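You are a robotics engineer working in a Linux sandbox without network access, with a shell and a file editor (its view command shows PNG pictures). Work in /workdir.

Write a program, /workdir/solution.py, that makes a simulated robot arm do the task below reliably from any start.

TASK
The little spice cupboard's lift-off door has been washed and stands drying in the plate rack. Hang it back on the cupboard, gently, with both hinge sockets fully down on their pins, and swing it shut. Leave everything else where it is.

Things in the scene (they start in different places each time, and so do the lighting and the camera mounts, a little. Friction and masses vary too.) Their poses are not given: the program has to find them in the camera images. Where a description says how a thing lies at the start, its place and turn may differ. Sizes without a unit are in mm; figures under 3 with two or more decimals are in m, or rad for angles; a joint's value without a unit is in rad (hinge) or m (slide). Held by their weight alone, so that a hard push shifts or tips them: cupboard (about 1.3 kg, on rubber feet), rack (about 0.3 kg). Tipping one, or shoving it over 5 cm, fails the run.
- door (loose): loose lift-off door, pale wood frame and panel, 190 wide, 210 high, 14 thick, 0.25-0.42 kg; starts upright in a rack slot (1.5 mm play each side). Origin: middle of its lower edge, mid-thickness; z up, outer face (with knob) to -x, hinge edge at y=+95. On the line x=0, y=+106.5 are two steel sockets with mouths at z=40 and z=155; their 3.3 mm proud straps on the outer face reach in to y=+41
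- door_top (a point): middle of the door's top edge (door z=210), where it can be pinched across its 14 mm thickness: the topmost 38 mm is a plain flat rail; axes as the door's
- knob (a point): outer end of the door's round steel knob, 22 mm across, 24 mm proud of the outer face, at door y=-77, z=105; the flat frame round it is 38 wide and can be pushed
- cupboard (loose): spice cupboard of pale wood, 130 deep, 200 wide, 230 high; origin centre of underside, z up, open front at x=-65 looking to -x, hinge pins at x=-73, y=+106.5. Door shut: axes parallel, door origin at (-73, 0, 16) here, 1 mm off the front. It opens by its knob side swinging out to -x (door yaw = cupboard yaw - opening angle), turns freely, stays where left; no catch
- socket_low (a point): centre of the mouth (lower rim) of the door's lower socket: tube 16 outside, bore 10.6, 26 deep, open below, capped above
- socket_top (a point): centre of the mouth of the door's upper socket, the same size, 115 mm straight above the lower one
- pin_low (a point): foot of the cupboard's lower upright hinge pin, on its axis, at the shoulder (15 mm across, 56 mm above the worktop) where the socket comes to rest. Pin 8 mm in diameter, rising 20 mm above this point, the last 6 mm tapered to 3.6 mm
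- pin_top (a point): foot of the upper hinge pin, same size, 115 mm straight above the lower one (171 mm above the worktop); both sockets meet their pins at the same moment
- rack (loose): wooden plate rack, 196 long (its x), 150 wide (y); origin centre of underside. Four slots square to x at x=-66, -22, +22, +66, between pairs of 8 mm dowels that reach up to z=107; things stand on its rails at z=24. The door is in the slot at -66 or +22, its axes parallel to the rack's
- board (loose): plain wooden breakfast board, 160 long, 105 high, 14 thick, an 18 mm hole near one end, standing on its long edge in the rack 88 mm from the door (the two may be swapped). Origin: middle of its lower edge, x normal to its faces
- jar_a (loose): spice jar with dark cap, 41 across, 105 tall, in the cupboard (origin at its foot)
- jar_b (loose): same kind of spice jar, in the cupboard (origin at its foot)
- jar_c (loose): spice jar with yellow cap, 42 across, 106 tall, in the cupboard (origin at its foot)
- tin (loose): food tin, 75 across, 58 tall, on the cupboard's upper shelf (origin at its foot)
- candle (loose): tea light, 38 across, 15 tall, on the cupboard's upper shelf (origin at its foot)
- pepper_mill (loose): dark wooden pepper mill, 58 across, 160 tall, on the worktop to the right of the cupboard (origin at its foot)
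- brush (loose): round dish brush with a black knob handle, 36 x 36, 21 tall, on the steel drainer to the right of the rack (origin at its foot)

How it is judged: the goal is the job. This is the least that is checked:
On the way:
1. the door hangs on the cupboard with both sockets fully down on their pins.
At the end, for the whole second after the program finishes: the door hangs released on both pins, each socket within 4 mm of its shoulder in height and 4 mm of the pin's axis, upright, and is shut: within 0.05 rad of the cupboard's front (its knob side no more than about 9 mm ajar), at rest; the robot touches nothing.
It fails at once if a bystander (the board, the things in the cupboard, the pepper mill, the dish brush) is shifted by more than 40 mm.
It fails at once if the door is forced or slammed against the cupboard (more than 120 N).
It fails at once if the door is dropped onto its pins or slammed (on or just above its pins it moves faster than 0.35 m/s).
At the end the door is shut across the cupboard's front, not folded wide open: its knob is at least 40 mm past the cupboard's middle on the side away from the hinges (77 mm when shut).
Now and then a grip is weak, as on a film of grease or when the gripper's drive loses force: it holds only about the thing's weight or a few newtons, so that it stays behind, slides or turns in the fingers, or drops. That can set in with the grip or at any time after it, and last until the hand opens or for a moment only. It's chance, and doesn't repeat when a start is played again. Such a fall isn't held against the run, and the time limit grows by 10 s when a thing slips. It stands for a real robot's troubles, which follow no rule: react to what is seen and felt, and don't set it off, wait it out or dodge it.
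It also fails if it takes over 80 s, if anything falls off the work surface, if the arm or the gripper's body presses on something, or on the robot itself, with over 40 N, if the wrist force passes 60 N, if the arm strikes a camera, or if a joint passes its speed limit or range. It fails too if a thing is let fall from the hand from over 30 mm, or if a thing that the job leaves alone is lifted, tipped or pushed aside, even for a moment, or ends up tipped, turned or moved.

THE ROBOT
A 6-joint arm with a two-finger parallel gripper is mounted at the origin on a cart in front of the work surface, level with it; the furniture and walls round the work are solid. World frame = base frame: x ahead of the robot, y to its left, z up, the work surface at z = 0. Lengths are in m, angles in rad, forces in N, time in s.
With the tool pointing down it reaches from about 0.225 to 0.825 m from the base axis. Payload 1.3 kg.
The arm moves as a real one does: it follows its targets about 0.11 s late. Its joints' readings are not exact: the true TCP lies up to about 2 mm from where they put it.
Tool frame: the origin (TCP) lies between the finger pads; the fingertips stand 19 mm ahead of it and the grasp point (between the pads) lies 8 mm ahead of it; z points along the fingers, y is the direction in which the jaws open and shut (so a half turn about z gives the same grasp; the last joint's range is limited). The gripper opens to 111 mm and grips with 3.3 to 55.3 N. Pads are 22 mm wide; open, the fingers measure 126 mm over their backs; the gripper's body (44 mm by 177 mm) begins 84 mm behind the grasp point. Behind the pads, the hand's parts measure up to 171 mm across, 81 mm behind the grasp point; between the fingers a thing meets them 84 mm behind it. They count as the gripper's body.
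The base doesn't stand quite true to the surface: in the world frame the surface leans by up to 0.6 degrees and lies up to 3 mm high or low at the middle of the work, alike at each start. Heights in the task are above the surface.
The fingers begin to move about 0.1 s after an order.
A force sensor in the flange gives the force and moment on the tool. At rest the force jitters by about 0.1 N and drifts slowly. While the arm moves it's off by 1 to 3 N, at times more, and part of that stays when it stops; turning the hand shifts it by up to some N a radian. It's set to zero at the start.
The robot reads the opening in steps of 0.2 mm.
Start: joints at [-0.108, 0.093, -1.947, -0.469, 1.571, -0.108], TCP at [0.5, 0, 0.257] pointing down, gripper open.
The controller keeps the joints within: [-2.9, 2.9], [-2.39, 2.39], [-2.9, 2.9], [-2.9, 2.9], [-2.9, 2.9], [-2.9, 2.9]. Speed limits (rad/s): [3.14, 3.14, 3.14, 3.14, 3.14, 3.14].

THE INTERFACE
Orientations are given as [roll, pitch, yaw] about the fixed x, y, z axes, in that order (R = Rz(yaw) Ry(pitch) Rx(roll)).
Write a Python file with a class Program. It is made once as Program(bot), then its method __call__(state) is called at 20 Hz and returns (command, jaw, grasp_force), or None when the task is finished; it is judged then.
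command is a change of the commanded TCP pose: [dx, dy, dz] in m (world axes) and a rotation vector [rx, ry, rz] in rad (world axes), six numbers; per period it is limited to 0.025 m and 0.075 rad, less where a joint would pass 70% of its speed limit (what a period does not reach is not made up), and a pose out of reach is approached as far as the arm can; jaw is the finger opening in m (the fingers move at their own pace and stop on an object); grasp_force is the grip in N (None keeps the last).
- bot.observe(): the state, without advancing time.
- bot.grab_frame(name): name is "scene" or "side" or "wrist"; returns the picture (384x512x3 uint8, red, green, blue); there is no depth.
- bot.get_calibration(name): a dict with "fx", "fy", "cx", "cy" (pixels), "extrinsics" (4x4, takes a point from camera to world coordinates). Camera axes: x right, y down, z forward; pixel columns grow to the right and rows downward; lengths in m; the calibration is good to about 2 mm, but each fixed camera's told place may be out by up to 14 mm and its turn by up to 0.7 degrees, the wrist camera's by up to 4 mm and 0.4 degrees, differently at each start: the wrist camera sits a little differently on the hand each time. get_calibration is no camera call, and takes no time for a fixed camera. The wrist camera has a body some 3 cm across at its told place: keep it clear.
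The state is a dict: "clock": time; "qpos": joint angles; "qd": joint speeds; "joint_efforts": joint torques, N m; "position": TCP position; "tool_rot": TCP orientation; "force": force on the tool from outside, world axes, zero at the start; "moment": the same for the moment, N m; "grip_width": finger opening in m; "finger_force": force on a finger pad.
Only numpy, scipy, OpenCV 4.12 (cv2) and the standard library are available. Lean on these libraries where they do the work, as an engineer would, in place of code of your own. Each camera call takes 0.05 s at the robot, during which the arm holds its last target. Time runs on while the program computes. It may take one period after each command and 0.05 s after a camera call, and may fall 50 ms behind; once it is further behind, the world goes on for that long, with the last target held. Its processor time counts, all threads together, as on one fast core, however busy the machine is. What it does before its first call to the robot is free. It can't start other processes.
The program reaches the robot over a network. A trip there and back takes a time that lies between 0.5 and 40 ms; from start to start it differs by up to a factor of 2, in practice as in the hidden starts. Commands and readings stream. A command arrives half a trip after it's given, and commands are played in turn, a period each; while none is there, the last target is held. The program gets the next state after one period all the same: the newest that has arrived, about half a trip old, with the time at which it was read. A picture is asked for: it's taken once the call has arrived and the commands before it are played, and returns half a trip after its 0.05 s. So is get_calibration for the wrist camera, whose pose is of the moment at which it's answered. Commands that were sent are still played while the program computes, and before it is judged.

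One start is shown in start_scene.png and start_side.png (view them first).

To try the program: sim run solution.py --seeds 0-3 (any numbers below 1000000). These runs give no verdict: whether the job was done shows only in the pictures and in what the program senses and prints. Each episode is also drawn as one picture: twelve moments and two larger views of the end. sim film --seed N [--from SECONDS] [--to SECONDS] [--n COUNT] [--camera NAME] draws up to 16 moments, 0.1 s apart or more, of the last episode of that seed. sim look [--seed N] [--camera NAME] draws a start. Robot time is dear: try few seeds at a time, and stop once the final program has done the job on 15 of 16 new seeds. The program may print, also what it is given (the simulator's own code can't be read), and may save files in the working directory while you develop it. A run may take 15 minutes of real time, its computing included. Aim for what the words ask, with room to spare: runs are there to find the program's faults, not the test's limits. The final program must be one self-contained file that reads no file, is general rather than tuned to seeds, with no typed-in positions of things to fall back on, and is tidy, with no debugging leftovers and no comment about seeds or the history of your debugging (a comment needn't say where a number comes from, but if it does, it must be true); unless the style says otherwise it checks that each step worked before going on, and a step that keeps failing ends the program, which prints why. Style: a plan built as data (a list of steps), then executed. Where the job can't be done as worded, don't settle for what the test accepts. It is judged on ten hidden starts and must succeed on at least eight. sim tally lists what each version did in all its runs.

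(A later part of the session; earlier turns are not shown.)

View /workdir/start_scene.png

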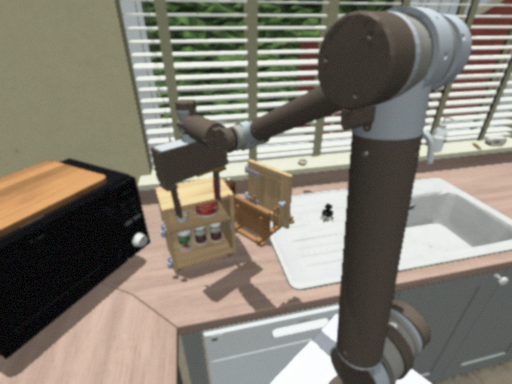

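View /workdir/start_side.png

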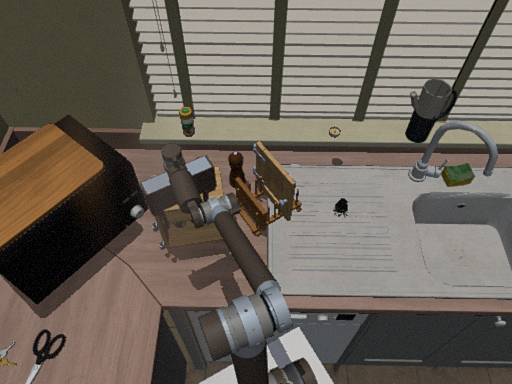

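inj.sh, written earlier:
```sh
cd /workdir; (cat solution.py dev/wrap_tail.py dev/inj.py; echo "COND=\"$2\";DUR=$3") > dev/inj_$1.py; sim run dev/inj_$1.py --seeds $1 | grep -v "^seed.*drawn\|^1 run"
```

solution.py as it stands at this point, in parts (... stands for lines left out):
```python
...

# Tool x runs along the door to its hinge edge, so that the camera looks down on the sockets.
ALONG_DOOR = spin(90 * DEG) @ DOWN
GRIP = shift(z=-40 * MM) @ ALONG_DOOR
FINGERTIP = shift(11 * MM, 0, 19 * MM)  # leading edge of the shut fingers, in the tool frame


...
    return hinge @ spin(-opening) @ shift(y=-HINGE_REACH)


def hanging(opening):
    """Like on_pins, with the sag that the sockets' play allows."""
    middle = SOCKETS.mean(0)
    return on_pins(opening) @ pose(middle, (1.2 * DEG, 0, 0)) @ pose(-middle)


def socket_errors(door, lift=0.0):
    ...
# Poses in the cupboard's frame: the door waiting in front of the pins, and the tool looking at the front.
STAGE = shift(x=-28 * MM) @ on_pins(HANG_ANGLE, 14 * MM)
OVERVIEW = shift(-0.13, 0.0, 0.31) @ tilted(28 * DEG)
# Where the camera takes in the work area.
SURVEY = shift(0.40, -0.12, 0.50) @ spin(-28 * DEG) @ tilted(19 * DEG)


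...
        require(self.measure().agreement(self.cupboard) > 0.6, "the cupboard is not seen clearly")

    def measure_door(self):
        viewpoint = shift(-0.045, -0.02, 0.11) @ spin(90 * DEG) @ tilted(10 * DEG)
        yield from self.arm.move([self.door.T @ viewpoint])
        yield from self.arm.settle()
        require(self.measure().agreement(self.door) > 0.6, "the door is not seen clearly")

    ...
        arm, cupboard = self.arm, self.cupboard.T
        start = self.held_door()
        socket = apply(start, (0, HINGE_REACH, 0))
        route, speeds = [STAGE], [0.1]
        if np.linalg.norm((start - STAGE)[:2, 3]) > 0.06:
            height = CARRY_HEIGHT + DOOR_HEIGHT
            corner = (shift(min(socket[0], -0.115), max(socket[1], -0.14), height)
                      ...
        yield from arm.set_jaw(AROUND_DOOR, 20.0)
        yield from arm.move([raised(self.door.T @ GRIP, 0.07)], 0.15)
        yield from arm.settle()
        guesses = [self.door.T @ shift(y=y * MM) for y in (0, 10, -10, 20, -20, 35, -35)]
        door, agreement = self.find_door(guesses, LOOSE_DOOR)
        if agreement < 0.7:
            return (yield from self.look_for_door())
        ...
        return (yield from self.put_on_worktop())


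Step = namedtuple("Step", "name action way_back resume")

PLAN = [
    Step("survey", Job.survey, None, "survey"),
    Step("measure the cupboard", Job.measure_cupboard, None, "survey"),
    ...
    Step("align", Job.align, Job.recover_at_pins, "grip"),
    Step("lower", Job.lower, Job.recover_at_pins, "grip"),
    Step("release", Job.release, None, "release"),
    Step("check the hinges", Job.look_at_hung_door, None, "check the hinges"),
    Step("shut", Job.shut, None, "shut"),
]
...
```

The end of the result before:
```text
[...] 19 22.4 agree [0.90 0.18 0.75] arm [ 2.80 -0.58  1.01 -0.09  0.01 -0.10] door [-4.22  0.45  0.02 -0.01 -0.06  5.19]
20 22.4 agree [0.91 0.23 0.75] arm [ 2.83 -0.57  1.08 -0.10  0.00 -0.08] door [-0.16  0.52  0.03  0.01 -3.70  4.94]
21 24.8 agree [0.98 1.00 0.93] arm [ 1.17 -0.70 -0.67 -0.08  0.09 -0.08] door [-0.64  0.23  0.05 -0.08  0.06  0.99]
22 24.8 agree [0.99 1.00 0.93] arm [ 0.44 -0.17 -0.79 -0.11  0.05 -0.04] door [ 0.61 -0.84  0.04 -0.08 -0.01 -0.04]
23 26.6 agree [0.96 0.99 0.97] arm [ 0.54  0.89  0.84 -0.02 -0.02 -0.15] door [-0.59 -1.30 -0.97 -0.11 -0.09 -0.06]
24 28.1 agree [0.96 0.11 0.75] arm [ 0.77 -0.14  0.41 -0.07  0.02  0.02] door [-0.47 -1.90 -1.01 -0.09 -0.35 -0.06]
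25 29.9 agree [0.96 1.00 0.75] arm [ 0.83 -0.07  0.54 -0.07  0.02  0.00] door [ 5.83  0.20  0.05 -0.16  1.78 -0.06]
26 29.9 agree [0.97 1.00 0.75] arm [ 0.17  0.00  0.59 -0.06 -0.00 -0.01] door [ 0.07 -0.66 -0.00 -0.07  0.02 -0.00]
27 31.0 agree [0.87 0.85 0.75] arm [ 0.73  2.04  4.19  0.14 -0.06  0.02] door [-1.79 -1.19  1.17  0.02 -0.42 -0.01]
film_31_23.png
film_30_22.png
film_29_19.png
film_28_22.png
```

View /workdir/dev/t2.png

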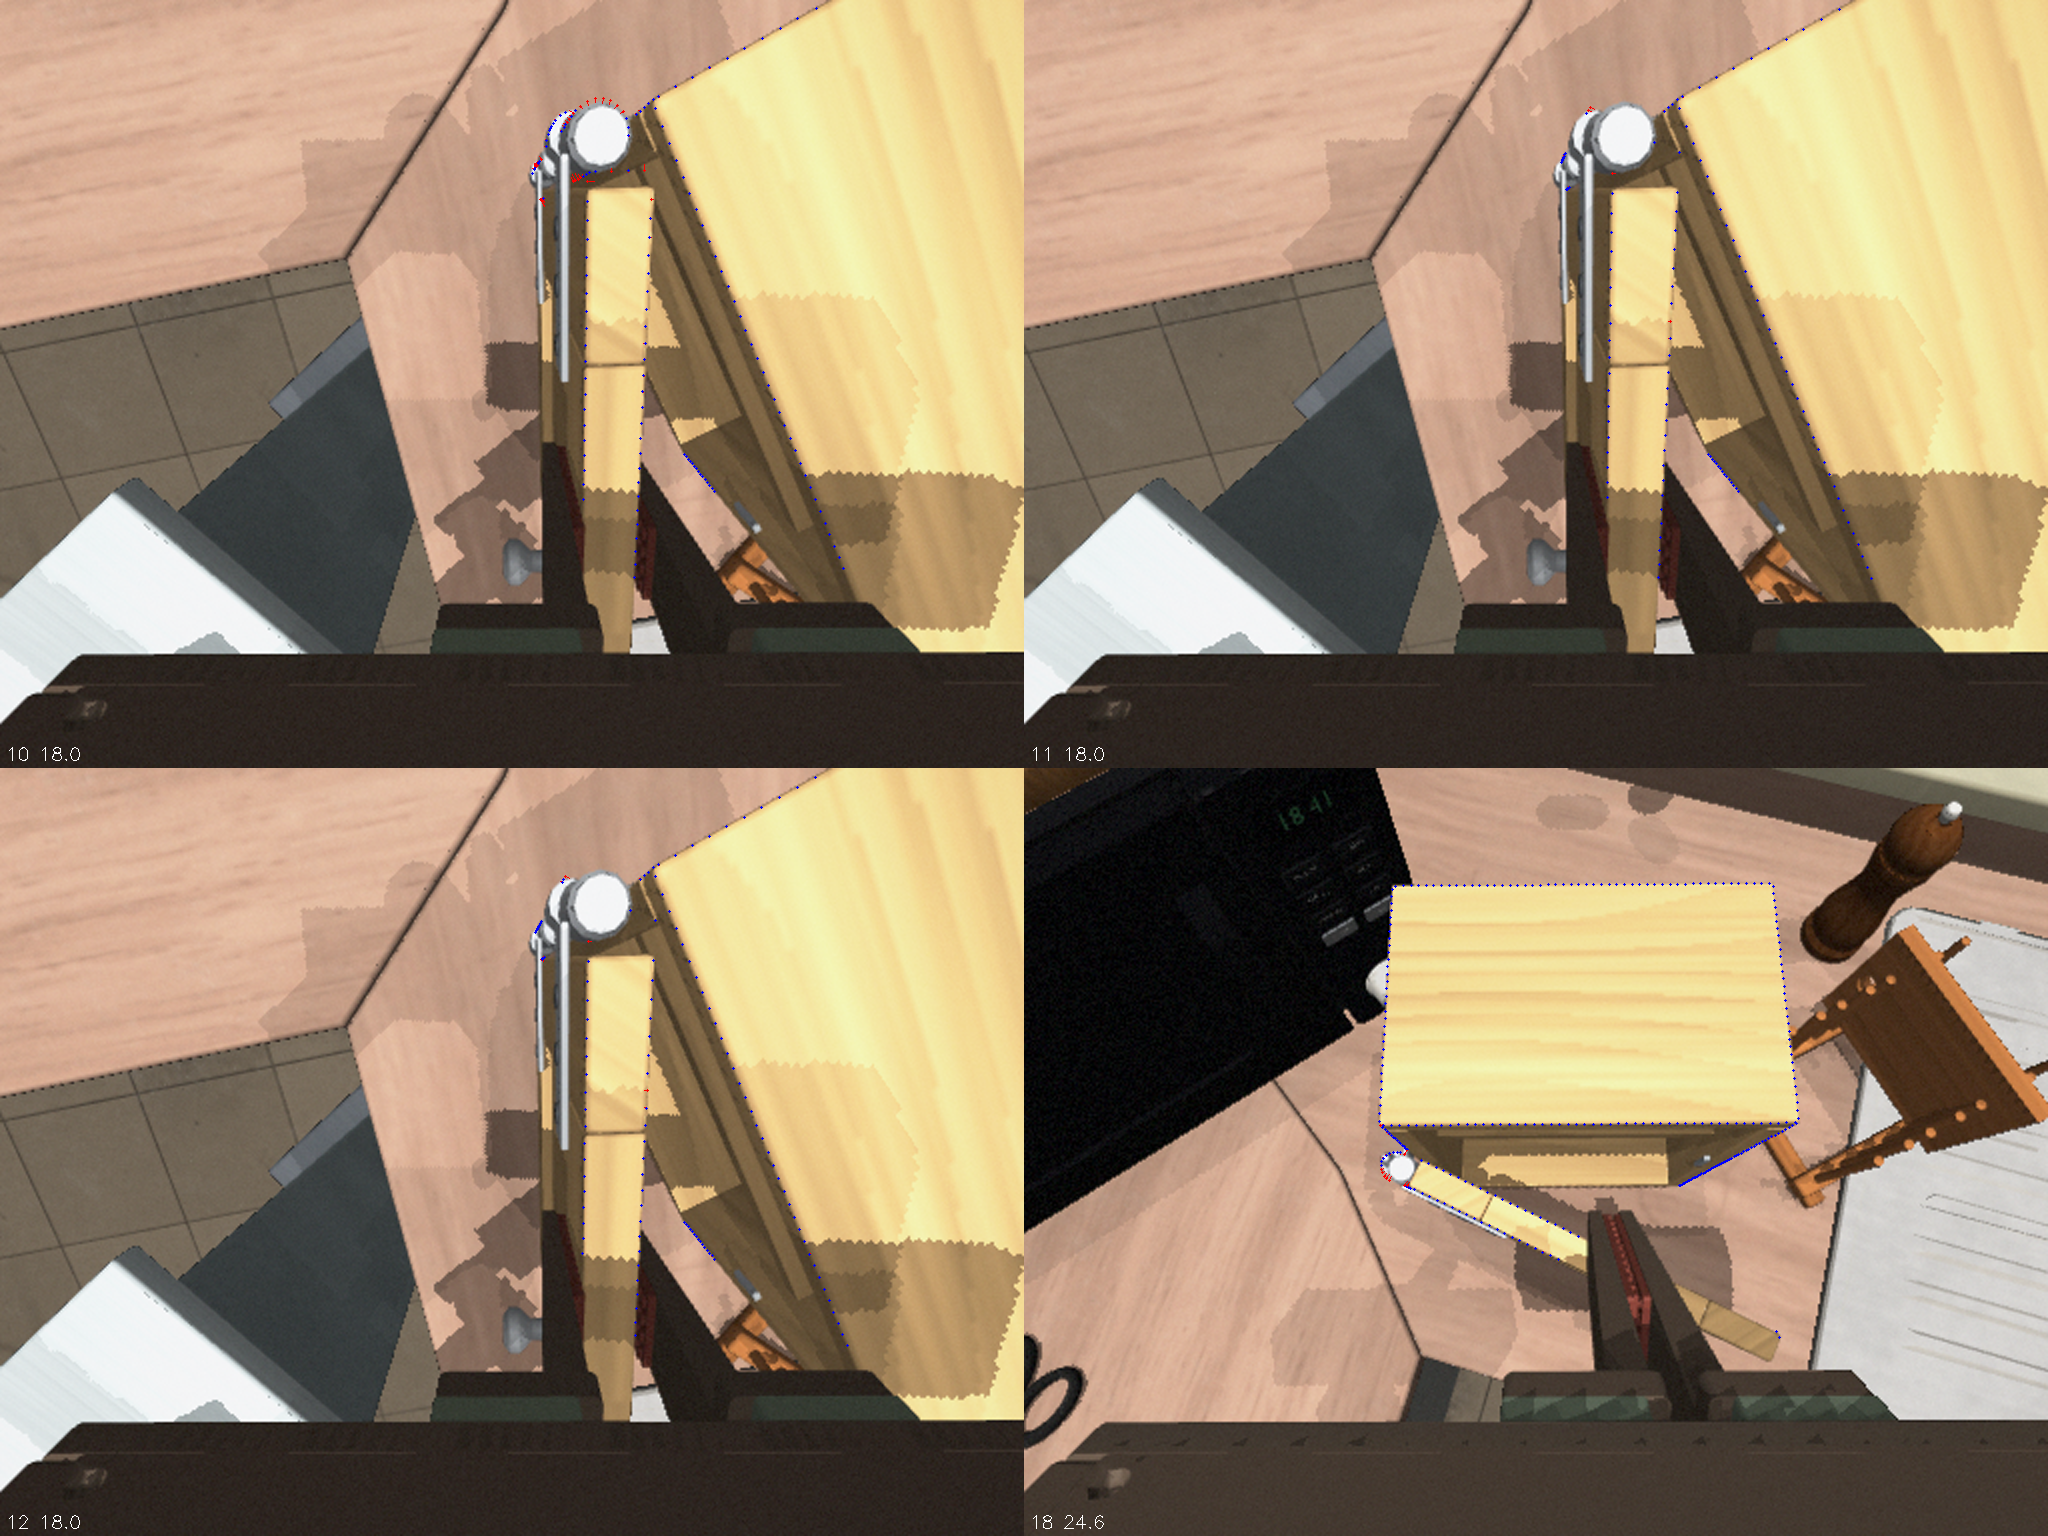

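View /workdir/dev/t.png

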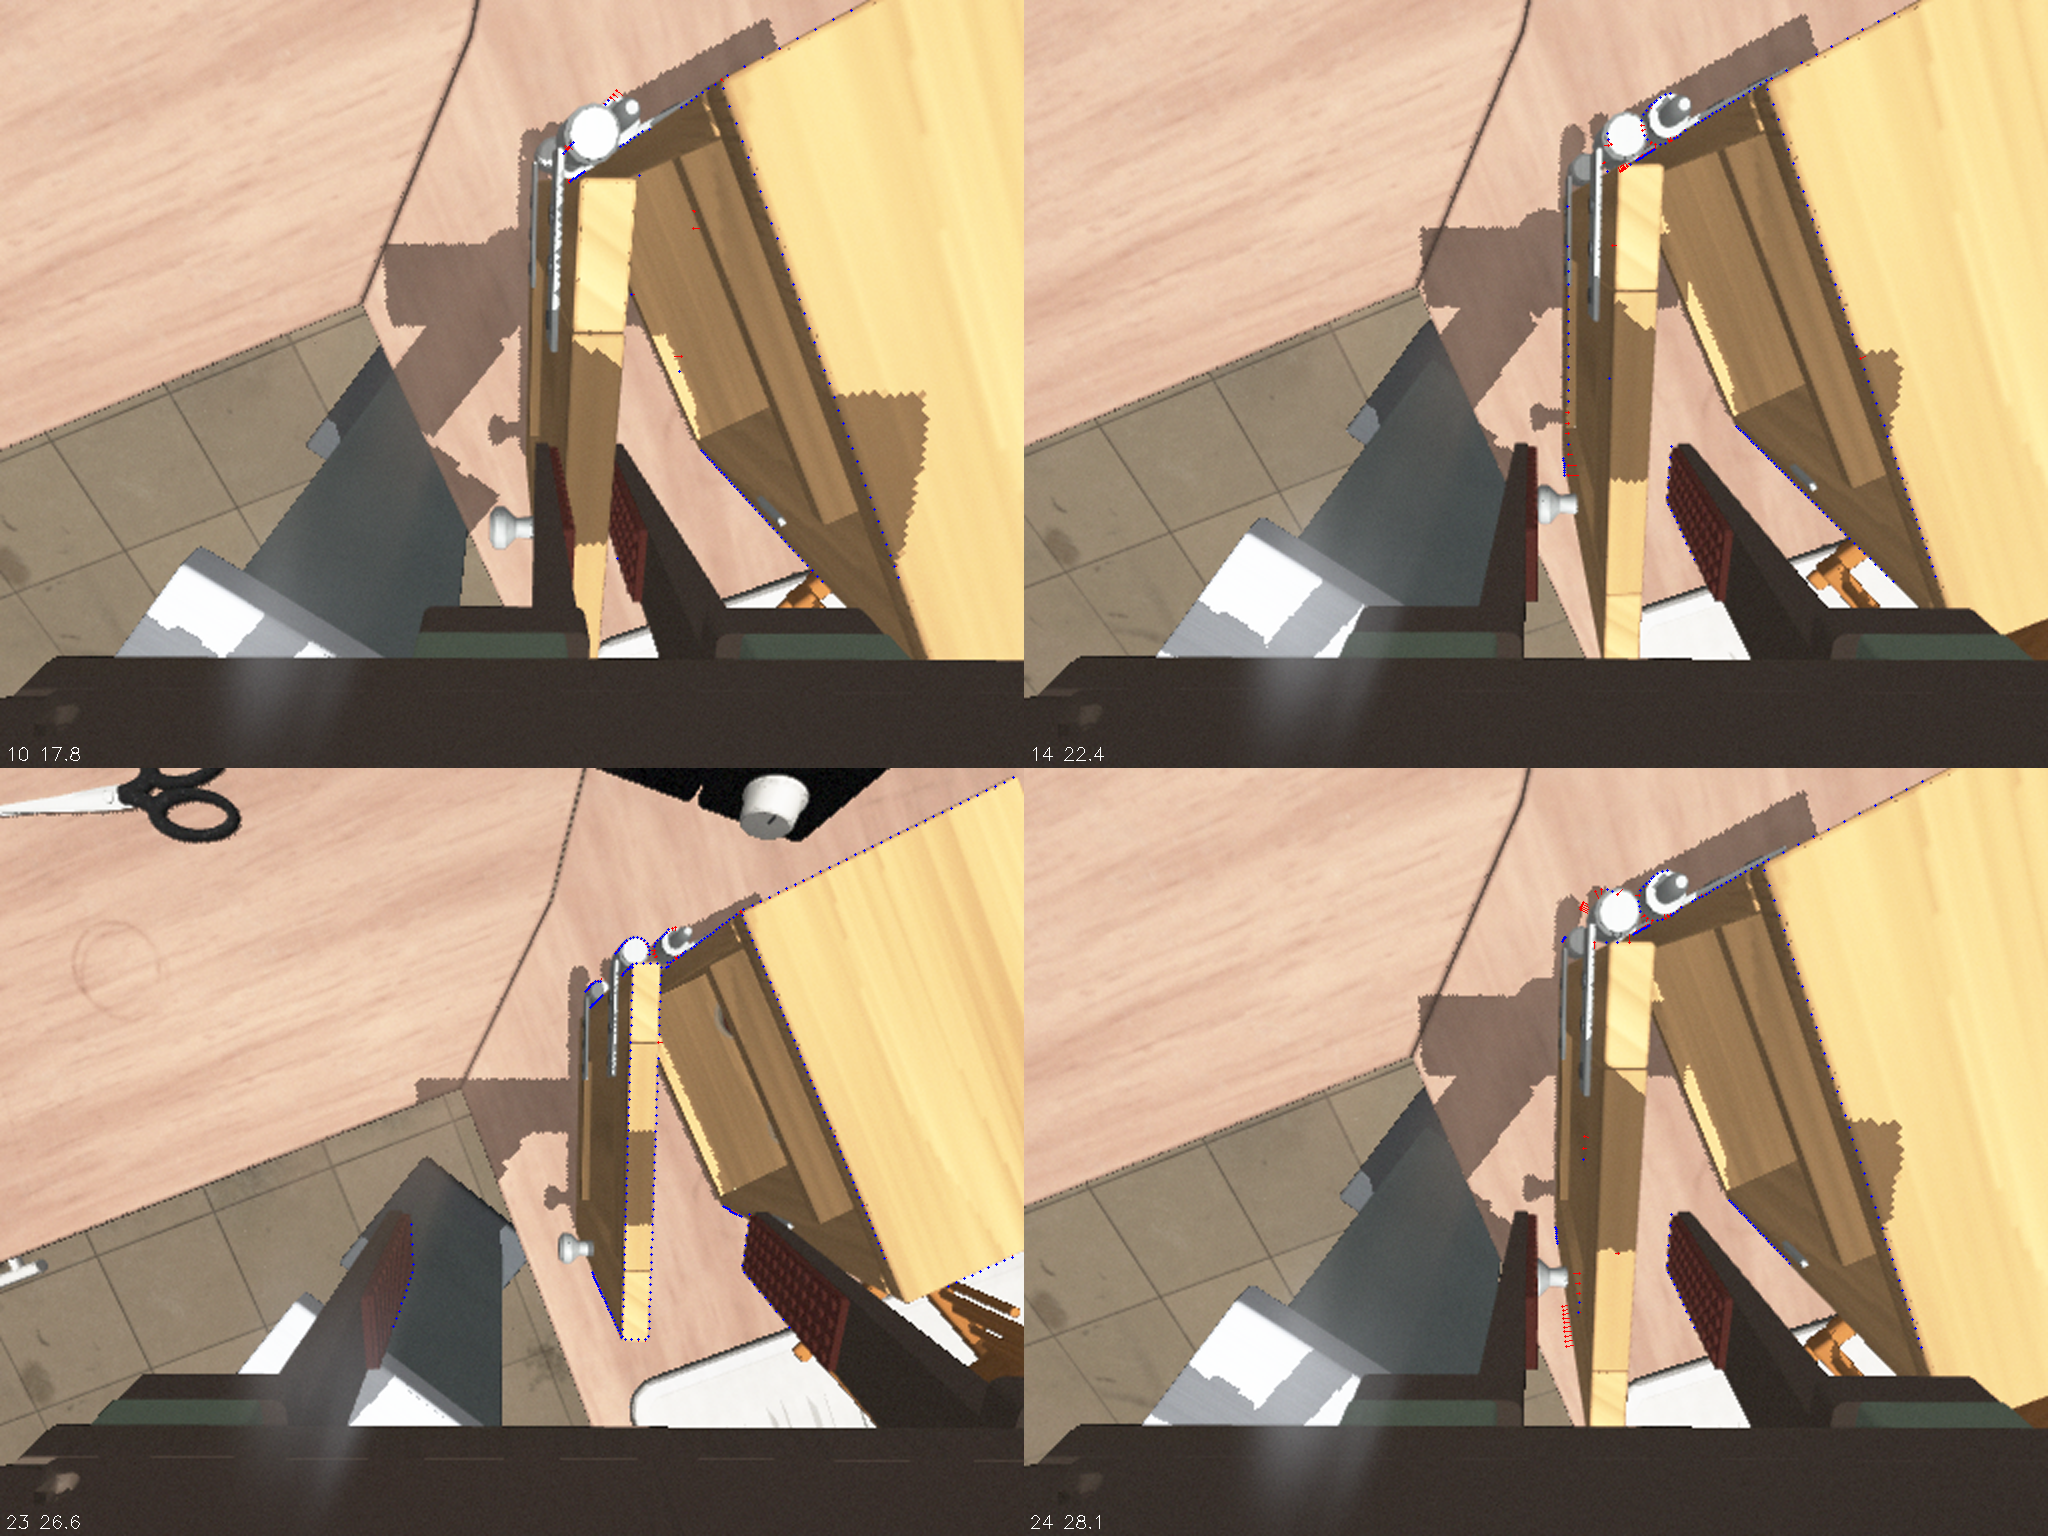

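```bash
cd /workdir; python3 - <<'E'
s=open('solution.py').read()
def rep(a,b,n=1):
    global s
    assert s.count(a)==n,(a,s.count(a))
    s=s.replace(a,b)
rep('''def hanging(opening):
    """Like on_pins, with the sag that the sockets' play allows."""
    middle = SOCKETS.mean(0)
    return on_pins(opening) @ pose(middle, (1.2 * DEG, 0, 0)) @ pose(-middle)
''','''def hanging(opening, sag=1.2 * DEG, pivot=SOCKETS.mean(0)):
    """Like on_pins, with the knob side sagging; by default as far as the sockets' play allows."""
    return on_pins(opening) @ pose(pivot, (sag, 0, 0)) @ pose(-pivot)
''')
rep('''        route, speeds = [STAGE], [0.1]
''','''        over_pins = max(PIN_LENGTH + 6 * MM - socket_errors(start)[1], 0)
        route, speeds = [raised(start, over_pins), raised(STAGE, 12 * MM), STAGE], 0.08
''')
rep('''        guesses = [self.door.T @ shift(y=y * MM) for y in (0, 10, -10, 20, -20, 35, -35)]
''','''        guesses = [self.door.T @ shift(x * MM, y * MM) for y in (0, 12, -12, 25, -25) for x in (0, 7, -7)]
''')
rep('''        viewpoint = shift(-0.045, -0.02, 0.11) @ spin(90 * DEG) @ tilted(10 * DEG)
        yield from self.arm.move([self.door.T @ viewpoint])
''','''        yield from self.arm.move([self.door.T @ DOOR_VIEW])
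''')
rep("GRIP = shift(z=-40 * MM) @ ALONG_DOOR\n","GRIP = shift(z=-40 * MM) @ ALONG_DOOR\n")
rep("# Where the camera takes in the work area.\n","# The tool looking along the door, in the door's frame.\nDOOR_VIEW = shift(-0.045, -0.02, 0.11) @ spin(90 * DEG) @ tilted(10 * DEG)\n# The tool taking in the whole work area, in the world frame.\n")
rep('''

Step = namedtuple''','''
    def find_half_hung_door(self):
        """Measure a door that has caught only one pin, to lift it off and hang it again."""
        arm = self.arm
        require(self.opening > 15 * DEG, "there is no room for a finger behind the door")
        arm.jaw = FULLY_OPEN
        yield from arm.move([self.cupboard.T @ on_pins(self.opening) @ DOOR_VIEW])
        yield from arm.settle()
        guesses = [raised(self.cupboard.T @ hanging(self.opening, sag * DEG, socket), lift * MM)
                   for lift in (0, 12) for sag in (4.5, 8, 1.2) for socket in SOCKETS]
        self.restart_door(*self.find_door(guesses, ((5, 5, 5), (2, 2, 3))))


Step = namedtuple''')
rep('Job.look_at_hung_door, None, "check the hinges")','Job.look_at_hung_door, Job.find_half_hung_door, "grip")')
open('solution.py','w').write(s)
E
sh dev/inj.sh 22 "name=='align' and since>1.2" 9; sed -n '/- the arm/,$p' solution.py
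```

```text
seed 22: ran (51.78 s, 2.34 s of it while the program computed)
  peaks (forces smoothed over 0.04 s; joint_speed as a share of its limit): {'wrist_N': 12.0, 'joint_speed': 0.44}
  printed:
    inject at 17.3083 0.21878567776541885
     17.5 s  'align' failed: the grip has gone weak
     24.6 s  'check the hinges' failed: the door does not hang down on its pins
     50.4 s  done: the door hangs on its pins, -0.002 rad from shut
    survey@0.0 cupboard@2.0 door@4.8 grip@6.9 lift@11.6 carry@12.6 align@16.1 lower@18.0 release@20.8 hinges@22.4 grip@27.2 lift@31.6 carry@32.6 align@34.1 lower@36.1 release@38.1 hinges@39.7 shut@41.9
    sockets 12.6:(305.8,25.6) 16.1:(27.9,13.4) 18.0:(4.1,12.9) 20.8:(1.7,-2.8) 24.6:(9.1,-0.8) 32.6:(13.1,19.9) 34.1:(27.5,13.8) 36.1:(0.4,25.5) 38.1:(2.1,-0.2) 41.9:(1.3,-1.5) 50.4:(1.4,-0.5) W 4.2
    agree 98/98 98/100 98/100 96/100 100/98 99/99 99/95 100/98 99/96 99/98 100/74 100/60 100/59 100/59 98/52 100/52 100/29 100/27 100/80 100/80 100/81 100/80 100/81 100/81 100/21 100/95 100/96 100/96 97/95 96/94 100/93 99/93 100/97 100/97 100/99 100/96
    log /workdir/dev/logs/5971215.pkl end 50.2917
# ---------------------------------------------------------------- the arm

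PERIOD = 0.05
DOWN = pose(turn=(np.pi, 0, 0))
START = shift(0.5, 0, 0.257) @ DOWN
FULLY_OPEN = 111 * MM


class StepFailed(Exception):
    pass


class Arm:
    """Motions as generators that yield one command a period."""

    def __init__(self, bot):
        self.bot = bot
        self.state = None
        self.target = START
        self.jaw, self.grip_force = FULLY_OPEN, 20.0
        self.forces = deque(maxlen=6)

    def update(self, state):
        self.state = state
        self.forces.append(np.array(state["force"]))

    @property
    def tool(self):
        return pose(self.state["position"], Rotation.from_euler("xyz", self.state["tool_rot"]).as_rotvec())

    @property
    def force(self):
        return np.mean(self.forces, axis=0)

    def felt(self, rest, direction):
        """How much the force along a direction has risen above its value at rest."""
        return ((self.forces[-1] + self.forces[-2]) / 2 - rest) @ direction

    @property
    def width(self):
        return self.state["grip_width"]

    def command(self, target):
        step = world_offset(self.target, target)
        step /= max(1, np.linalg.norm(step[:3]) / 0.024, np.linalg.norm(step[3:]) / 0.07)
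        self.target = displaced(self.target, step)
        return step, self.jaw, self.grip_force

    def wait(self, seconds):
        for _ in range(round(seconds / PERIOD)):
            yield self.command(self.target)

    def move(self, waypoints, speed=0.3, blend=0.35, until=None):
        """Follow the waypoints with rounded corners; returns True if `until` cut it short."""
        origin = self.target
        knots = np.array([world_offset(origin, T) for T in [origin] + waypoints])
        legs = np.linalg.norm(np.diff(knots, axis=0).reshape(-1, 2, 3), axis=2)
        speeds = np.broadcast_to(speed, len(legs))
        times = np.r_[0, np.cumsum(np.maximum(legs[:, 0] / speeds, legs[:, 1] / 0.9) + 1e-6)]
        clock = np.arange(-blend / 2, times[-1] + blend / 2 + PERIOD, PERIOD)
        path = np.column_stack([np.interp(clock, times, column) for column in knots.T])
        path = uniform_filter1d(path, 2 * int(blend / 2 / PERIOD) + 1, axis=0, mode="nearest")
        for offset in path[1:]:
            if until is not None and until():
                return True
            yield self.command(displaced(origin, offset))
        return False

    def stop_pressing(self, direction):
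        """If the target leads the tool in this direction, take it back to the tool."""
        lead = max((self.target - self.tool)[:3, 3] @ direction, 0)
        yield self.command(shift(*-direction * lead) @ self.target)

    def settle(self, tolerance=0.15 * MM, limit=1.0):
        """Wait until the tool moves less than the tolerance in a period."""
        yield from self.wait(0.15)
        calm = 0
        for _ in range(round(limit / PERIOD)):
            before = self.tool
            yield self.command(self.target)
            drift = world_offset(before, self.tool) * (1, 1, 1, 0.25, 0.25, 0.25)
            calm = calm + 1 if np.linalg.norm(drift) < tolerance else 0
            if calm == 2:
                return

    def set_jaw(self, opening, force):
        """Move the fingers and wait until they stop."""
        self.jaw, self.grip_force = opening, force
        yield from self.wait(0.25)
        for _ in range(30):
            before = self.width
            yield from self.wait(0.1)
            if abs(self.width - before) < 0.3 * MM:
                return

    def look(self):
        """A wrist picture, and the camera's told pose on the hand."""
        before = self.tool
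        image = self.bot.grab_frame("wrist")
        calibration = self.bot.get_calibration("wrist")
        self.update(self.bot.observe())
        tool = displaced(before, world_offset(before, self.tool) / 2)
        return View(image, calibration, tool, self.width), inv(self.tool) @ calibration["extrinsics"]


# ---------------------------------------------------------------- the job

UP = np.array([0.0, 0.0, 1.0])
CUPBOARD_HEIGHT = 230 * MM
DOOR_HEIGHT = 210 * MM
DOOR_THICKNESS = 14 * MM
HINGE_REACH = 106.5 * MM
PIN_LENGTH = 20 * MM
RAIL_HEIGHT = 24 * MM
CARRY_HEIGHT = 170 * MM  # of the door's lower edge: above the rack, the board and the pepper mill
HANG_ANGLE = 27 * DEG
SEATED = 3.5 * MM  # measured height of the sockets up to which they count as down
GRIP_FORCE = 50.0
AROUND_DOOR = 44 * MM
RUN_UP = 10 * MM  # a joint sticks when it reverses, so delicate moves get a run-up in their own direction

# How far the door may be from where it is expected: mm along and degrees about its own axes.
RACKED_DOOR = (30, 30, 3), (0.4, 1.0, 10)
HELD_DOOR = (0.4, 2, 2), (1.0, 0.5, 0.4)
LOOSE_DOOR = (6, 10, 0.7), (0.5, 2.0, 3)

# Tool x runs along the door to its hinge edge, so that the camera looks down on the sockets.
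ALONG_DOOR = spin(90 * DEG) @ DOWN
GRIP = shift(z=-40 * MM) @ ALONG_DOOR
FINGERTIP = shift(11 * MM, 0, 19 * MM)  # leading edge of the shut fingers, in the tool frame


def tilted(angle):
    """Tool orientation with the fingers swung from straight down towards +x."""
    return pose(turn=(0, -angle, 0)) @ DOWN


def raised(T, height):
    return shift(z=height) @ T


def on_pins(opening, lift=0.0):
    """The door's pose in the cupboard's frame, with its sockets on the pins' axis."""
    hinge = shift(-73 * MM, HINGE_REACH, 16 * MM + DOOR_HEIGHT + lift)
    return hinge @ spin(-opening) @ shift(y=-HINGE_REACH)


def hanging(opening, sag=1.2 * DEG, pivot=SOCKETS.mean(0)):
    """Like on_pins, with the knob side sagging; by default as far as the sockets' play allows."""
    return on_pins(opening) @ pose(pivot, (sag, 0, 0)) @ pose(-pivot)


def socket_errors(door, lift=0.0):
    """For a door pose in the cupboard's frame: the worse socket's distance from the axis, and its height."""
    miss = apply(door, SOCKETS) - apply(on_pins(0, lift), SOCKETS)
    return np.linalg.norm(miss[:, :2], axis=1).max(), miss[:, 2].mean()


# Poses in the cupboard's frame: the door waiting in front of the pins, and the tool looking at the front.
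STAGE = shift(x=-28 * MM) @ on_pins(HANG_ANGLE, 14 * MM)
OVERVIEW = shift(-0.13, 0.0, 0.31) @ tilted(28 * DEG)
# The tool looking along the door, in the door's frame.
DOOR_VIEW = shift(-0.045, -0.02, 0.11) @ spin(90 * DEG) @ tilted(10 * DEG)
# The tool taking in the whole work area, in the world frame.
SURVEY = shift(0.40, -0.12, 0.50) @ spin(-28 * DEG) @ tilted(19 * DEG)


def require(condition, complaint):
    if not condition:
        raise StepFailed(complaint)


class Job:
    """The steps of the job, the ways back from a failed step, and what is known so far."""

    def __init__(self, arm):
        self.arm = arm
        self.surveys = 0
        self.mount = self.cupboard = self.door = None  # estimates; the door's while it stands
        self.bundle, self.unknowns = [], []  # sightings and estimates that are fitted together
        self.last = None  # the latest sighting
        self.gripped = self.held = None  # the door in the tool frame, when gripped and now
        self.unloaded = self.hanging_free = None  # force readings before the lift and in front of the pins
        self.weight = None
        self.opening = HANG_ANGLE

    # Seeing

    def sight(self, door, in_hand=False, view=None):
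        things = [(CUPBOARD, self.cupboard, False), (DOOR, door, in_hand)]
        self.last = Sighting(view or self.arm.look()[0], self.mount, things)
        return self.last

    def measure(self, view=None):
        """Add a picture of the standing door and the cupboard to the bundle, and refit."""
        sighting = self.sight(self.door, view=view)
        self.bundle.append(sighting)
        free = self.unknowns + [s.arm for s in self.bundle]
        fit(self.bundle, free, (8, 5, 3), fresh=[sighting])
        fit(self.bundle, free, (3,))
        return sighting

    def find_door(self, guesses, spread, in_hand=False, view=None):
        """Measure the door against the cupboard in one picture; returns its pose and the agreement."""
        view = view or self.arm.look()[0]
        results = []
        for guess in guesses:
            door = Estimate(guess, *spread)
            sighting = self.sight(door, in_hand, view)
            fit([sighting], [sighting.arm, door], (10, 6, 3, 3))
            results.append((sighting.agreement(door), door.T, sighting))
            if results[-1][0] > 0.85:
                break
        agreement, T, self.last = max(results, key=lambda result: result[0])
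        return T, agreement

    def search_door(self, view, heights, yaws):
        """Guesses for a door that stands anywhere in the picture."""
        camera, floor = view.tool @ self.mount.T, self.cupboard.T[2, 3]
        outline = view.project(apply(inv(camera) @ self.cupboard.T, CUPBOARD[0].corners))
        wood = view.material["wood"].copy()
        hull = cv2.convexHull(np.int32(outline))
        cv2.fillConvexPoly(wood, hull, 0)
        cv2.polylines(wood, [hull], True, 0, 5)
        return [guess for height in heights
                for guess in search(view, camera, wood, (DOOR_THICKNESS, 0.19), floor + height + DOOR_HEIGHT, yaws, 3)]

    def tool_for(self, T):
        """The reading at which the tool really is at T, going by the latest picture."""
        return displaced(T, world_offset(self.last.arm.T, self.last.view.tool))

    def held_door(self):
        """The held door's pose in the cupboard's frame, in the latest picture."""
        return inv(self.cupboard.T) @ self.last.arm.T @ self.held

    def door_lost(self):
        return self.arm.width < DOOR_THICKNESS / 2

    def grip_weak(self):
        return self.arm.state["finger_force"] < GRIP_FORCE / 2

    def check_grip(self):
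        """Measure the door in the fingers; fail if it has slid or turned since it was gripped."""
        require(not self.door_lost(), "the door has left the fingers")
        require(not self.grip_weak(), "the grip has gone weak")
        held, agreement = self.find_door([self.held], HELD_DOOR, in_hand=True)
        slip = local_offset(self.gripped, held)
        require(agreement > 0.5 and np.linalg.norm(slip[:3]) < 3.5 * MM and abs(slip[3]) < 1.5 * DEG,
                "the door has slipped in the fingers")
        self.held = held

    def look_at_hung_door(self):
        """Check that the free door hangs down on both pins, and measure how far it is open."""
        arm = self.arm
        arm.jaw = 0.0
        yield from arm.move([self.cupboard.T @ OVERVIEW])
        yield from arm.settle(0.3 * MM)
        openings = [max(self.opening + change, 0) for change in (0, 0.06, -0.06, 0.13, -0.13, 0.2, -0.2)]
        door, agreement = self.find_door([self.cupboard.T @ hanging(a) for a in openings],
                                         ((5, 3, 3), (0.7, 0.7, 4)))
        require(agreement > 0.45, "the door is not seen on the cupboard")
        door = inv(self.cupboard.T) @ door
        self.opening = -yaw_of(door)
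        off_axis, height = socket_errors(door)
        require(off_axis < 5.5 * MM and abs(height) < 4 * MM, "the door does not hang down on its pins")

    def move_door(self, waypoints, speeds, blend, calm, near_pins=False):
        """Move with the door in hand and come to rest; fail at once if it goes astray."""
        arm = self.arm
        for command in chain(arm.move(waypoints, speeds, blend), arm.settle(calm)):
            yield command
            require(not self.door_lost(), "the door has left the fingers")
            if near_pins:
                require(not self.grip_weak(), "the grip has gone weak")
                require(np.linalg.norm(arm.felt(self.hanging_free, np.eye(3)[:, :2])) < 3.5,
                        "the door has run into something")

    # Steps

    def survey(self):
        """Find the cupboard and the door from above."""
        arm = self.arm
        arm.jaw = FULLY_OPEN
        viewpoint = shift(0.02, (-1) ** self.surveys * 0.06) @ SURVEY if self.surveys else SURVEY
        self.surveys += 1
        yield from arm.move([raised(arm.target, 0.06), viewpoint])
        yield from arm.settle(0.3 * MM)
        view, told = arm.look()
        top, = search(view, view.tool @ told, view.material["wood"], (0.13, 0.2), CUPBOARD_HEIGHT,
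                      np.arange(-80, 50, 3) * DEG, 1)
        self.mount = Estimate(told, 2.5, 0.25)
        self.cupboard = Estimate(raised(top, -CUPBOARD_HEIGHT), (30, 30, 2.5), (0.4, 0.4, 10))
        sighting = Sighting(view, self.mount, [(CUPBOARD, self.cupboard, False)])
        fit([sighting], [self.mount, self.cupboard], (16, 12, 8, 5, 3))
        require(sighting.agreement(self.cupboard) > 0.7, "the cupboard is not found")

        # The door stands with its hinge edge pointing away from the robot.
        guesses = self.search_door(view, [RAIL_HEIGHT], np.arange(-170, -40, 2) * DEG)
        door, agreement = self.find_door(guesses, RACKED_DOOR, view=view)
        require(agreement > 0.55, "the door is not found")
        self.door = Estimate(door, *RACKED_DOOR)
        self.bundle, self.unknowns = [], [self.mount, self.cupboard, self.door]
        self.measure(view)

    def measure_cupboard(self):
        yield from self.arm.move([self.cupboard.T @ shift(y=0.03, z=0.02) @ OVERVIEW])
        yield from self.arm.settle()
        require(self.measure().agreement(self.cupboard) > 0.6, "the cupboard is not seen clearly")

    def measure_door(self):
        yield from self.arm.move([self.door.T @ DOOR_VIEW])
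        yield from self.arm.settle()
        require(self.measure().agreement(self.door) > 0.6, "the door is not seen clearly")

    def grip(self):
        """Straddle the middle of the top rail, centre on it and close."""
        arm = self.arm
        arm.jaw = AROUND_DOOR
        yield from arm.move([raised(self.door.T @ GRIP, 0.07)], 0.2)
        yield from arm.settle()
        require(self.measure().agreement(self.door) > 0.5, "the door is not below the fingers")
        rest, grip = arm.force, self.tool_for(self.door.T @ GRIP)
        bumped = yield from arm.move([raised(grip, -RUN_UP if self.door_in_rack() else 0)], 0.12,
                                     until=lambda: arm.felt(rest, UP) > 6)
        require(not bumped, "the fingers met something on the way down")
        yield from arm.move([grip], 0.06, 0.15)
        yield from arm.settle()
        door, agreement = self.find_door([self.door.T], ((2, 2, 1), (0.2, 0.3, 0.3)))
        require(agreement > 0.5, "the door is not between the fingers")
        yield from arm.move([self.tool_for(door @ GRIP)], 0.05, 0.15)
        yield from arm.wait(0.2)
        self.unloaded = arm.force
        yield from arm.set_jaw(0.0, GRIP_FORCE)
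        require(abs(arm.width - DOOR_THICKNESS) < 3 * MM, "the fingers did not close on the door")
        self.held, agreement = self.find_door([inv(GRIP)], HELD_DOOR, in_hand=True)
        require(agreement > 0.5, "the door is not seen in the fingers")
        self.gripped = self.held

    def door_in_rack(self):
        return self.door.T[2, 3] - self.cupboard.T[2, 3] > DOOR_HEIGHT + RAIL_HEIGHT / 2

    def lift(self):
        """Take the door's weight and see that it comes along."""
        arm = self.arm
        yield from arm.move([shift(*self.door.T[:3, 2] * 0.02) @ arm.target], 0.06, 0.25)
        yield from arm.settle(0.5 * MM)
        self.weight = np.clip(-arm.felt(self.unloaded, UP), 2.4, 4.2)
        self.check_grip()

    def carry(self):
        """Take the door up, round the cupboard's front corner and down in front of the pins."""
        arm, cupboard = self.arm, self.cupboard.T
        start = self.held_door()
        socket = apply(start, (0, HINGE_REACH, 0))
        over_pins = max(PIN_LENGTH + 6 * MM - socket_errors(start)[1], 0)
        route, speeds = [raised(start, over_pins), raised(STAGE, 12 * MM), STAGE], 0.08
        if np.linalg.norm((start - STAGE)[:2, 3]) > 0.06:
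            height = CARRY_HEIGHT + DOOR_HEIGHT
            corner = (shift(min(socket[0], -0.115), max(socket[1], -0.14), height)
                      @ spin((yaw_of(start) - HANG_ANGLE) / 2) @ shift(y=-HINGE_REACH))
            route = [raised(start, height - start[2, 3]), corner,
                     shift(-0.012, -0.02, height - STAGE[2, 3]) @ STAGE, STAGE]
            speeds = [0.18, 0.35, 0.35, 0.25]
        yield from self.move_door([cupboard @ T @ inv(self.held) for T in route], speeds, 0.35, 0.5 * MM)
        self.check_grip()

    def align(self):
        """Bring both sockets just above the tips of their pins."""
        arm = self.arm
        lift = PIN_LENGTH + 4 * MM
        goal = self.cupboard.T @ on_pins(HANG_ANGLE, lift)
        self.hanging_free = arm.force
        rise = lift + 3 * MM - socket_errors(self.held_door())[1]
        target = self.tool_for(goal @ inv(self.held))
        approach = [raised(arm.target, rise), raised(target, 3 * MM)]
        for attempt in range(5):
            yield from self.move_door(approach + [raised(target, RUN_UP), target], 0.05, 0.15, 0.15 * MM, True)
            self.check_grip()
            require(self.last.agreement(self.cupboard) > 0.4, "the cupboard is not seen clearly")
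            if socket_errors(self.held_door())[0] < (1.2 + 0.3 * attempt) * MM:
                return
            approach = []
            target = displaced(target, 0.8 * world_offset(self.last.arm.T, goal @ inv(self.held)))
        raise StepFailed("the sockets do not come over the pins")

    def lower(self):
        """Lower the door until the shoulders carry it."""
        arm = self.arm
        up = self.cupboard.T[:3, 2]
        drop = socket_errors(self.held_door())[1]
        top, rest = arm.tool, arm.force

        def to_go():
            return drop - (top - arm.tool)[:3, 3] @ up

        def down(distance):
            return shift(*-up * distance) @ arm.target

        jammed = yield from arm.move([down(drop - 4 * MM)], 0.025, 0.15, until=lambda: arm.felt(rest, up) > 5)
        if not jammed:
            # A light grip lets the door take up the sockets' play as the shoulders take its weight.
            arm.grip_force = 10.0
            yield from arm.move([down(11 * MM)], 0.006, 0.05,
                                until=lambda: arm.felt(rest, up) > (0.8 * self.weight if to_go() < 1 * MM else 5))
        yield from arm.stop_pressing(-up)
        height = self.locate_on_pins()
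        require(height is not None and height < SEATED, "the sockets did not go down on the pins")

    def locate_on_pins(self):
        """Measure the door supposing it is on the pins; returns its height there, or None if it is not."""
        guesses = [self.cupboard.T @ on_pins(HANG_ANGLE, lift * MM) for lift in (0, 7, 14, 21)]
        door, agreement = self.find_door(guesses, ((2, 2, 4), (1.0, 0.7, 1.0)))
        off_axis, height = socket_errors(inv(self.cupboard.T) @ door)
        if agreement < 0.5 or off_axis > 5.5 * MM:
            return None
        self.held = inv(self.last.arm.T) @ door
        return height

    def release(self):
        yield from self.arm.set_jaw(AROUND_DOOR - 8 * MM, 20.0)
        yield from self.arm.move([raised(self.arm.target, 0.085)], 0.15)
        self.opening = HANG_ANGLE

    def shut(self):
        """Push the knob-side stile with the fingertips until the door is felt against the cupboard."""
        arm = self.arm
        inward = self.cupboard.T[:3, 0]

        def pusher(opening, gap=0.0):
            spot = on_pins(opening) @ shift(-DOOR_THICKNESS / 2 - gap, -76 * MM, -50 * MM)
            return self.tool_for(self.cupboard.T @ spot @ tilted(30 * DEG) @ inv(FINGERTIP))

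        opening = max(self.opening, 0.04)
        behind = pusher(opening, 15 * MM)
        yield from arm.move([raised(behind, 0.075), behind], (0.3, 0.15))
        rest = arm.force
        yield from arm.move([pusher(a) for a in np.linspace(opening, 0.04, 8)], 0.05,
                            until=lambda: arm.felt(rest, -inward) > 4.5)
        yield from arm.wait(0.4)
        # Without a light press the sockets roll back on their pins and the door reopens a little.
        rest = arm.force
        pressed = yield from arm.move([pusher(0, -9 * MM)], 0.006, 0.15,
                                      until=lambda: arm.felt(rest, -inward) > 1.2)
        yield from arm.stop_pressing(inward)
        yield from arm.wait(0.2)
        clear = pusher(0, 22 * MM)
        yield from arm.move([clear, raised(clear, 0.08)], (0.04, 0.2), 0.25)
        self.opening = 0.0
        yield from self.look_at_hung_door()
        require(self.opening < 0.02, "the door is still ajar" if pressed else "the door was not felt to shut")

    # Ways back from a failed step; one may return the name of the step to go on with.

    def restart_door(self, door, agreement):
        """Start new estimates from the latest picture; the cupboard may have been nudged."""
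        require(agreement > 0.55, "the door does not stand where it can be gripped")
        self.door = Estimate(door, *LOOSE_DOOR)
        self.cupboard = Estimate(self.cupboard.T, (2, 2, 0.2), (0.05, 0.05, 1.5))
        self.bundle, self.unknowns = [], [self.cupboard, self.door]
        self.measure(self.last.view)

    def let_go(self):
        """Open the hand round the standing door, rise, and find the door afresh."""
        arm = self.arm
        yield from arm.stop_pressing(-UP)
        yield from arm.set_jaw(AROUND_DOOR, 20.0)
        yield from arm.move([raised(self.door.T @ GRIP, 0.07)], 0.15)
        yield from arm.settle()
        guesses = [self.door.T @ shift(x * MM, y * MM) for y in (0, 12, -12, 25, -25) for x in (0, 7, -7)]
        door, agreement = self.find_door(guesses, LOOSE_DOOR)
        if agreement < 0.7:
            return (yield from self.look_for_door())
        self.restart_door(door, agreement)

    def look_for_door(self):
        """Find a door that has left the fingers but still stands, in the rack or on the worktop."""
        arm = self.arm
        last_seen = arm.tool @ inv(GRIP)
        yaw = yaw_of(last_seen)
        viewpoint = shift(*last_seen[:2, 3], 0.40) @ spin(yaw + 90 * DEG) @ shift(x=-0.04) @ tilted(12 * DEG)
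        yield from arm.stop_pressing(-UP)
        yield from arm.move([raised(arm.target, 0.04)], 0.15, 0.15)
        arm.jaw = FULLY_OPEN
        yield from arm.move([viewpoint])
        yield from arm.settle()
        view, _ = arm.look()
        guesses = self.search_door(view, [0, RAIL_HEIGHT], yaw + np.arange(-40, 41, 2) * DEG)
        self.restart_door(*self.find_door(guesses, LOOSE_DOOR, view=view))
        return "measure the door"

    def put_down(self):
        """Stand the door at its estimate's place, whatever its pose in the fingers, and let go."""
        arm = self.arm
        if self.door_lost():
            return (yield from self.look_for_door())
        rest = arm.force
        yield from arm.move([raised(self.door.T @ GRIP, -2 * MM)], 0.04, 0.15, until=lambda: arm.felt(rest, UP) > 3)
        yield from arm.stop_pressing(-UP)
        yield from arm.set_jaw(DOOR_THICKNESS + 3 * MM, 20.0)
        return (yield from self.let_go())

    def put_on_worktop(self):
        """Stand the door in front of the cupboard, to grip it afresh."""
        if not self.door_lost():
            self.door = Estimate(self.cupboard.T @ raised(STAGE, DOOR_HEIGHT - STAGE[2, 3]), *LOOSE_DOOR)
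        return (yield from self.put_down())

    def recover_at_pins(self):
        """Carry on if the door has found its pins; otherwise take it away from them and grip it afresh."""
        arm = self.arm
        inward = self.cupboard.T[:3, 0]
        yield from arm.stop_pressing(inward)
        yield from arm.wait(0.1 if self.door_lost() else 0.4)
        if self.door_lost():
            return (yield from self.look_for_door())
        height = self.locate_on_pins()
        if height is not None and height < PIN_LENGTH - 2 * MM:
            return "release" if height < SEATED else "lower"
        start, clear = arm.target, self.cupboard.T @ raised(STAGE, 12 * MM) @ GRIP
        yield from arm.move([raised(start, max((clear - start)[2, 3], 0))], 0.04, 0.15)
        caught = yield from arm.move([clear], 0.03, 0.15, until=lambda: arm.felt(self.hanging_free, inward) > 3)
        if caught:
            yield from arm.move([start], 0.04, 0.15)
            yield from arm.settle()
            return "lower"
        return (yield from self.put_on_worktop())

    def find_half_hung_door(self):
        """Measure a door that has caught only one pin, to lift it off and hang it again."""
        arm = self.arm
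        require(self.opening > 15 * DEG, "there is no room for a finger behind the door")
        arm.jaw = FULLY_OPEN
        yield from arm.move([self.cupboard.T @ on_pins(self.opening) @ DOOR_VIEW])
        yield from arm.settle()
        guesses = [raised(self.cupboard.T @ hanging(self.opening, sag * DEG, socket), lift * MM)
                   for lift in (0, 12) for sag in (4.5, 8, 1.2) for socket in SOCKETS]
        self.restart_door(*self.find_door(guesses, ((5, 5, 5), (2, 2, 3))))


Step = namedtuple("Step", "name action way_back resume")

PLAN = [
    Step("survey", Job.survey, None, "survey"),
    Step("measure the cupboard", Job.measure_cupboard, None, "survey"),
    Step("measure the door", Job.measure_door, None, "survey"),
    Step("grip", Job.grip, Job.let_go, "grip"),
    Step("lift", Job.lift, Job.put_down, "grip"),
    Step("carry", Job.carry, Job.put_on_worktop, "grip"),
    Step("align", Job.align, Job.recover_at_pins, "grip"),
    Step("lower", Job.lower, Job.recover_at_pins, "grip"),
    Step("release", Job.release, None, "release"),
    Step("check the hinges", Job.look_at_hung_door, Job.find_half_hung_door, "grip"),
    Step("shut", Job.shut, None, "shut"),
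]
MAX_FAILURES = 4  # of one step


class Program:
    def __init__(self, bot):
        self.arm = Arm(bot)
        self.job = Job(self.arm)
        self.commands = self.execute()

    def __call__(self, state):
        self.arm.update(state)
        return next(self.commands, None)

    def report(self, text):
        print(f"{self.arm.state['clock']:5.1f} s  {text}")

    def execute(self):
        names = [step.name for step in PLAN]
        failures = Counter()
        index = 0
        while index < len(PLAN):
            step = PLAN[index]
            try:
                yield from step.action(self.job)
                index += 1
                continue
            except StepFailed as reason:
                self.report(f"'{step.name}' failed: {reason}")
            failures[step.name] += 1
            try:
                resume = (yield from step.way_back(self.job)) if step.way_back else None
                require(failures[step.name] < MAX_FAILURES, f"'{step.name}' keeps failing")
            except StepFailed as reason:
                self.report(f"giving up: {reason}")
                return
            index = names.index(resume or step.resume)
        self.report(f"done: the door hangs on its pins, {self.job.opening:.3f} rad from shut")
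```

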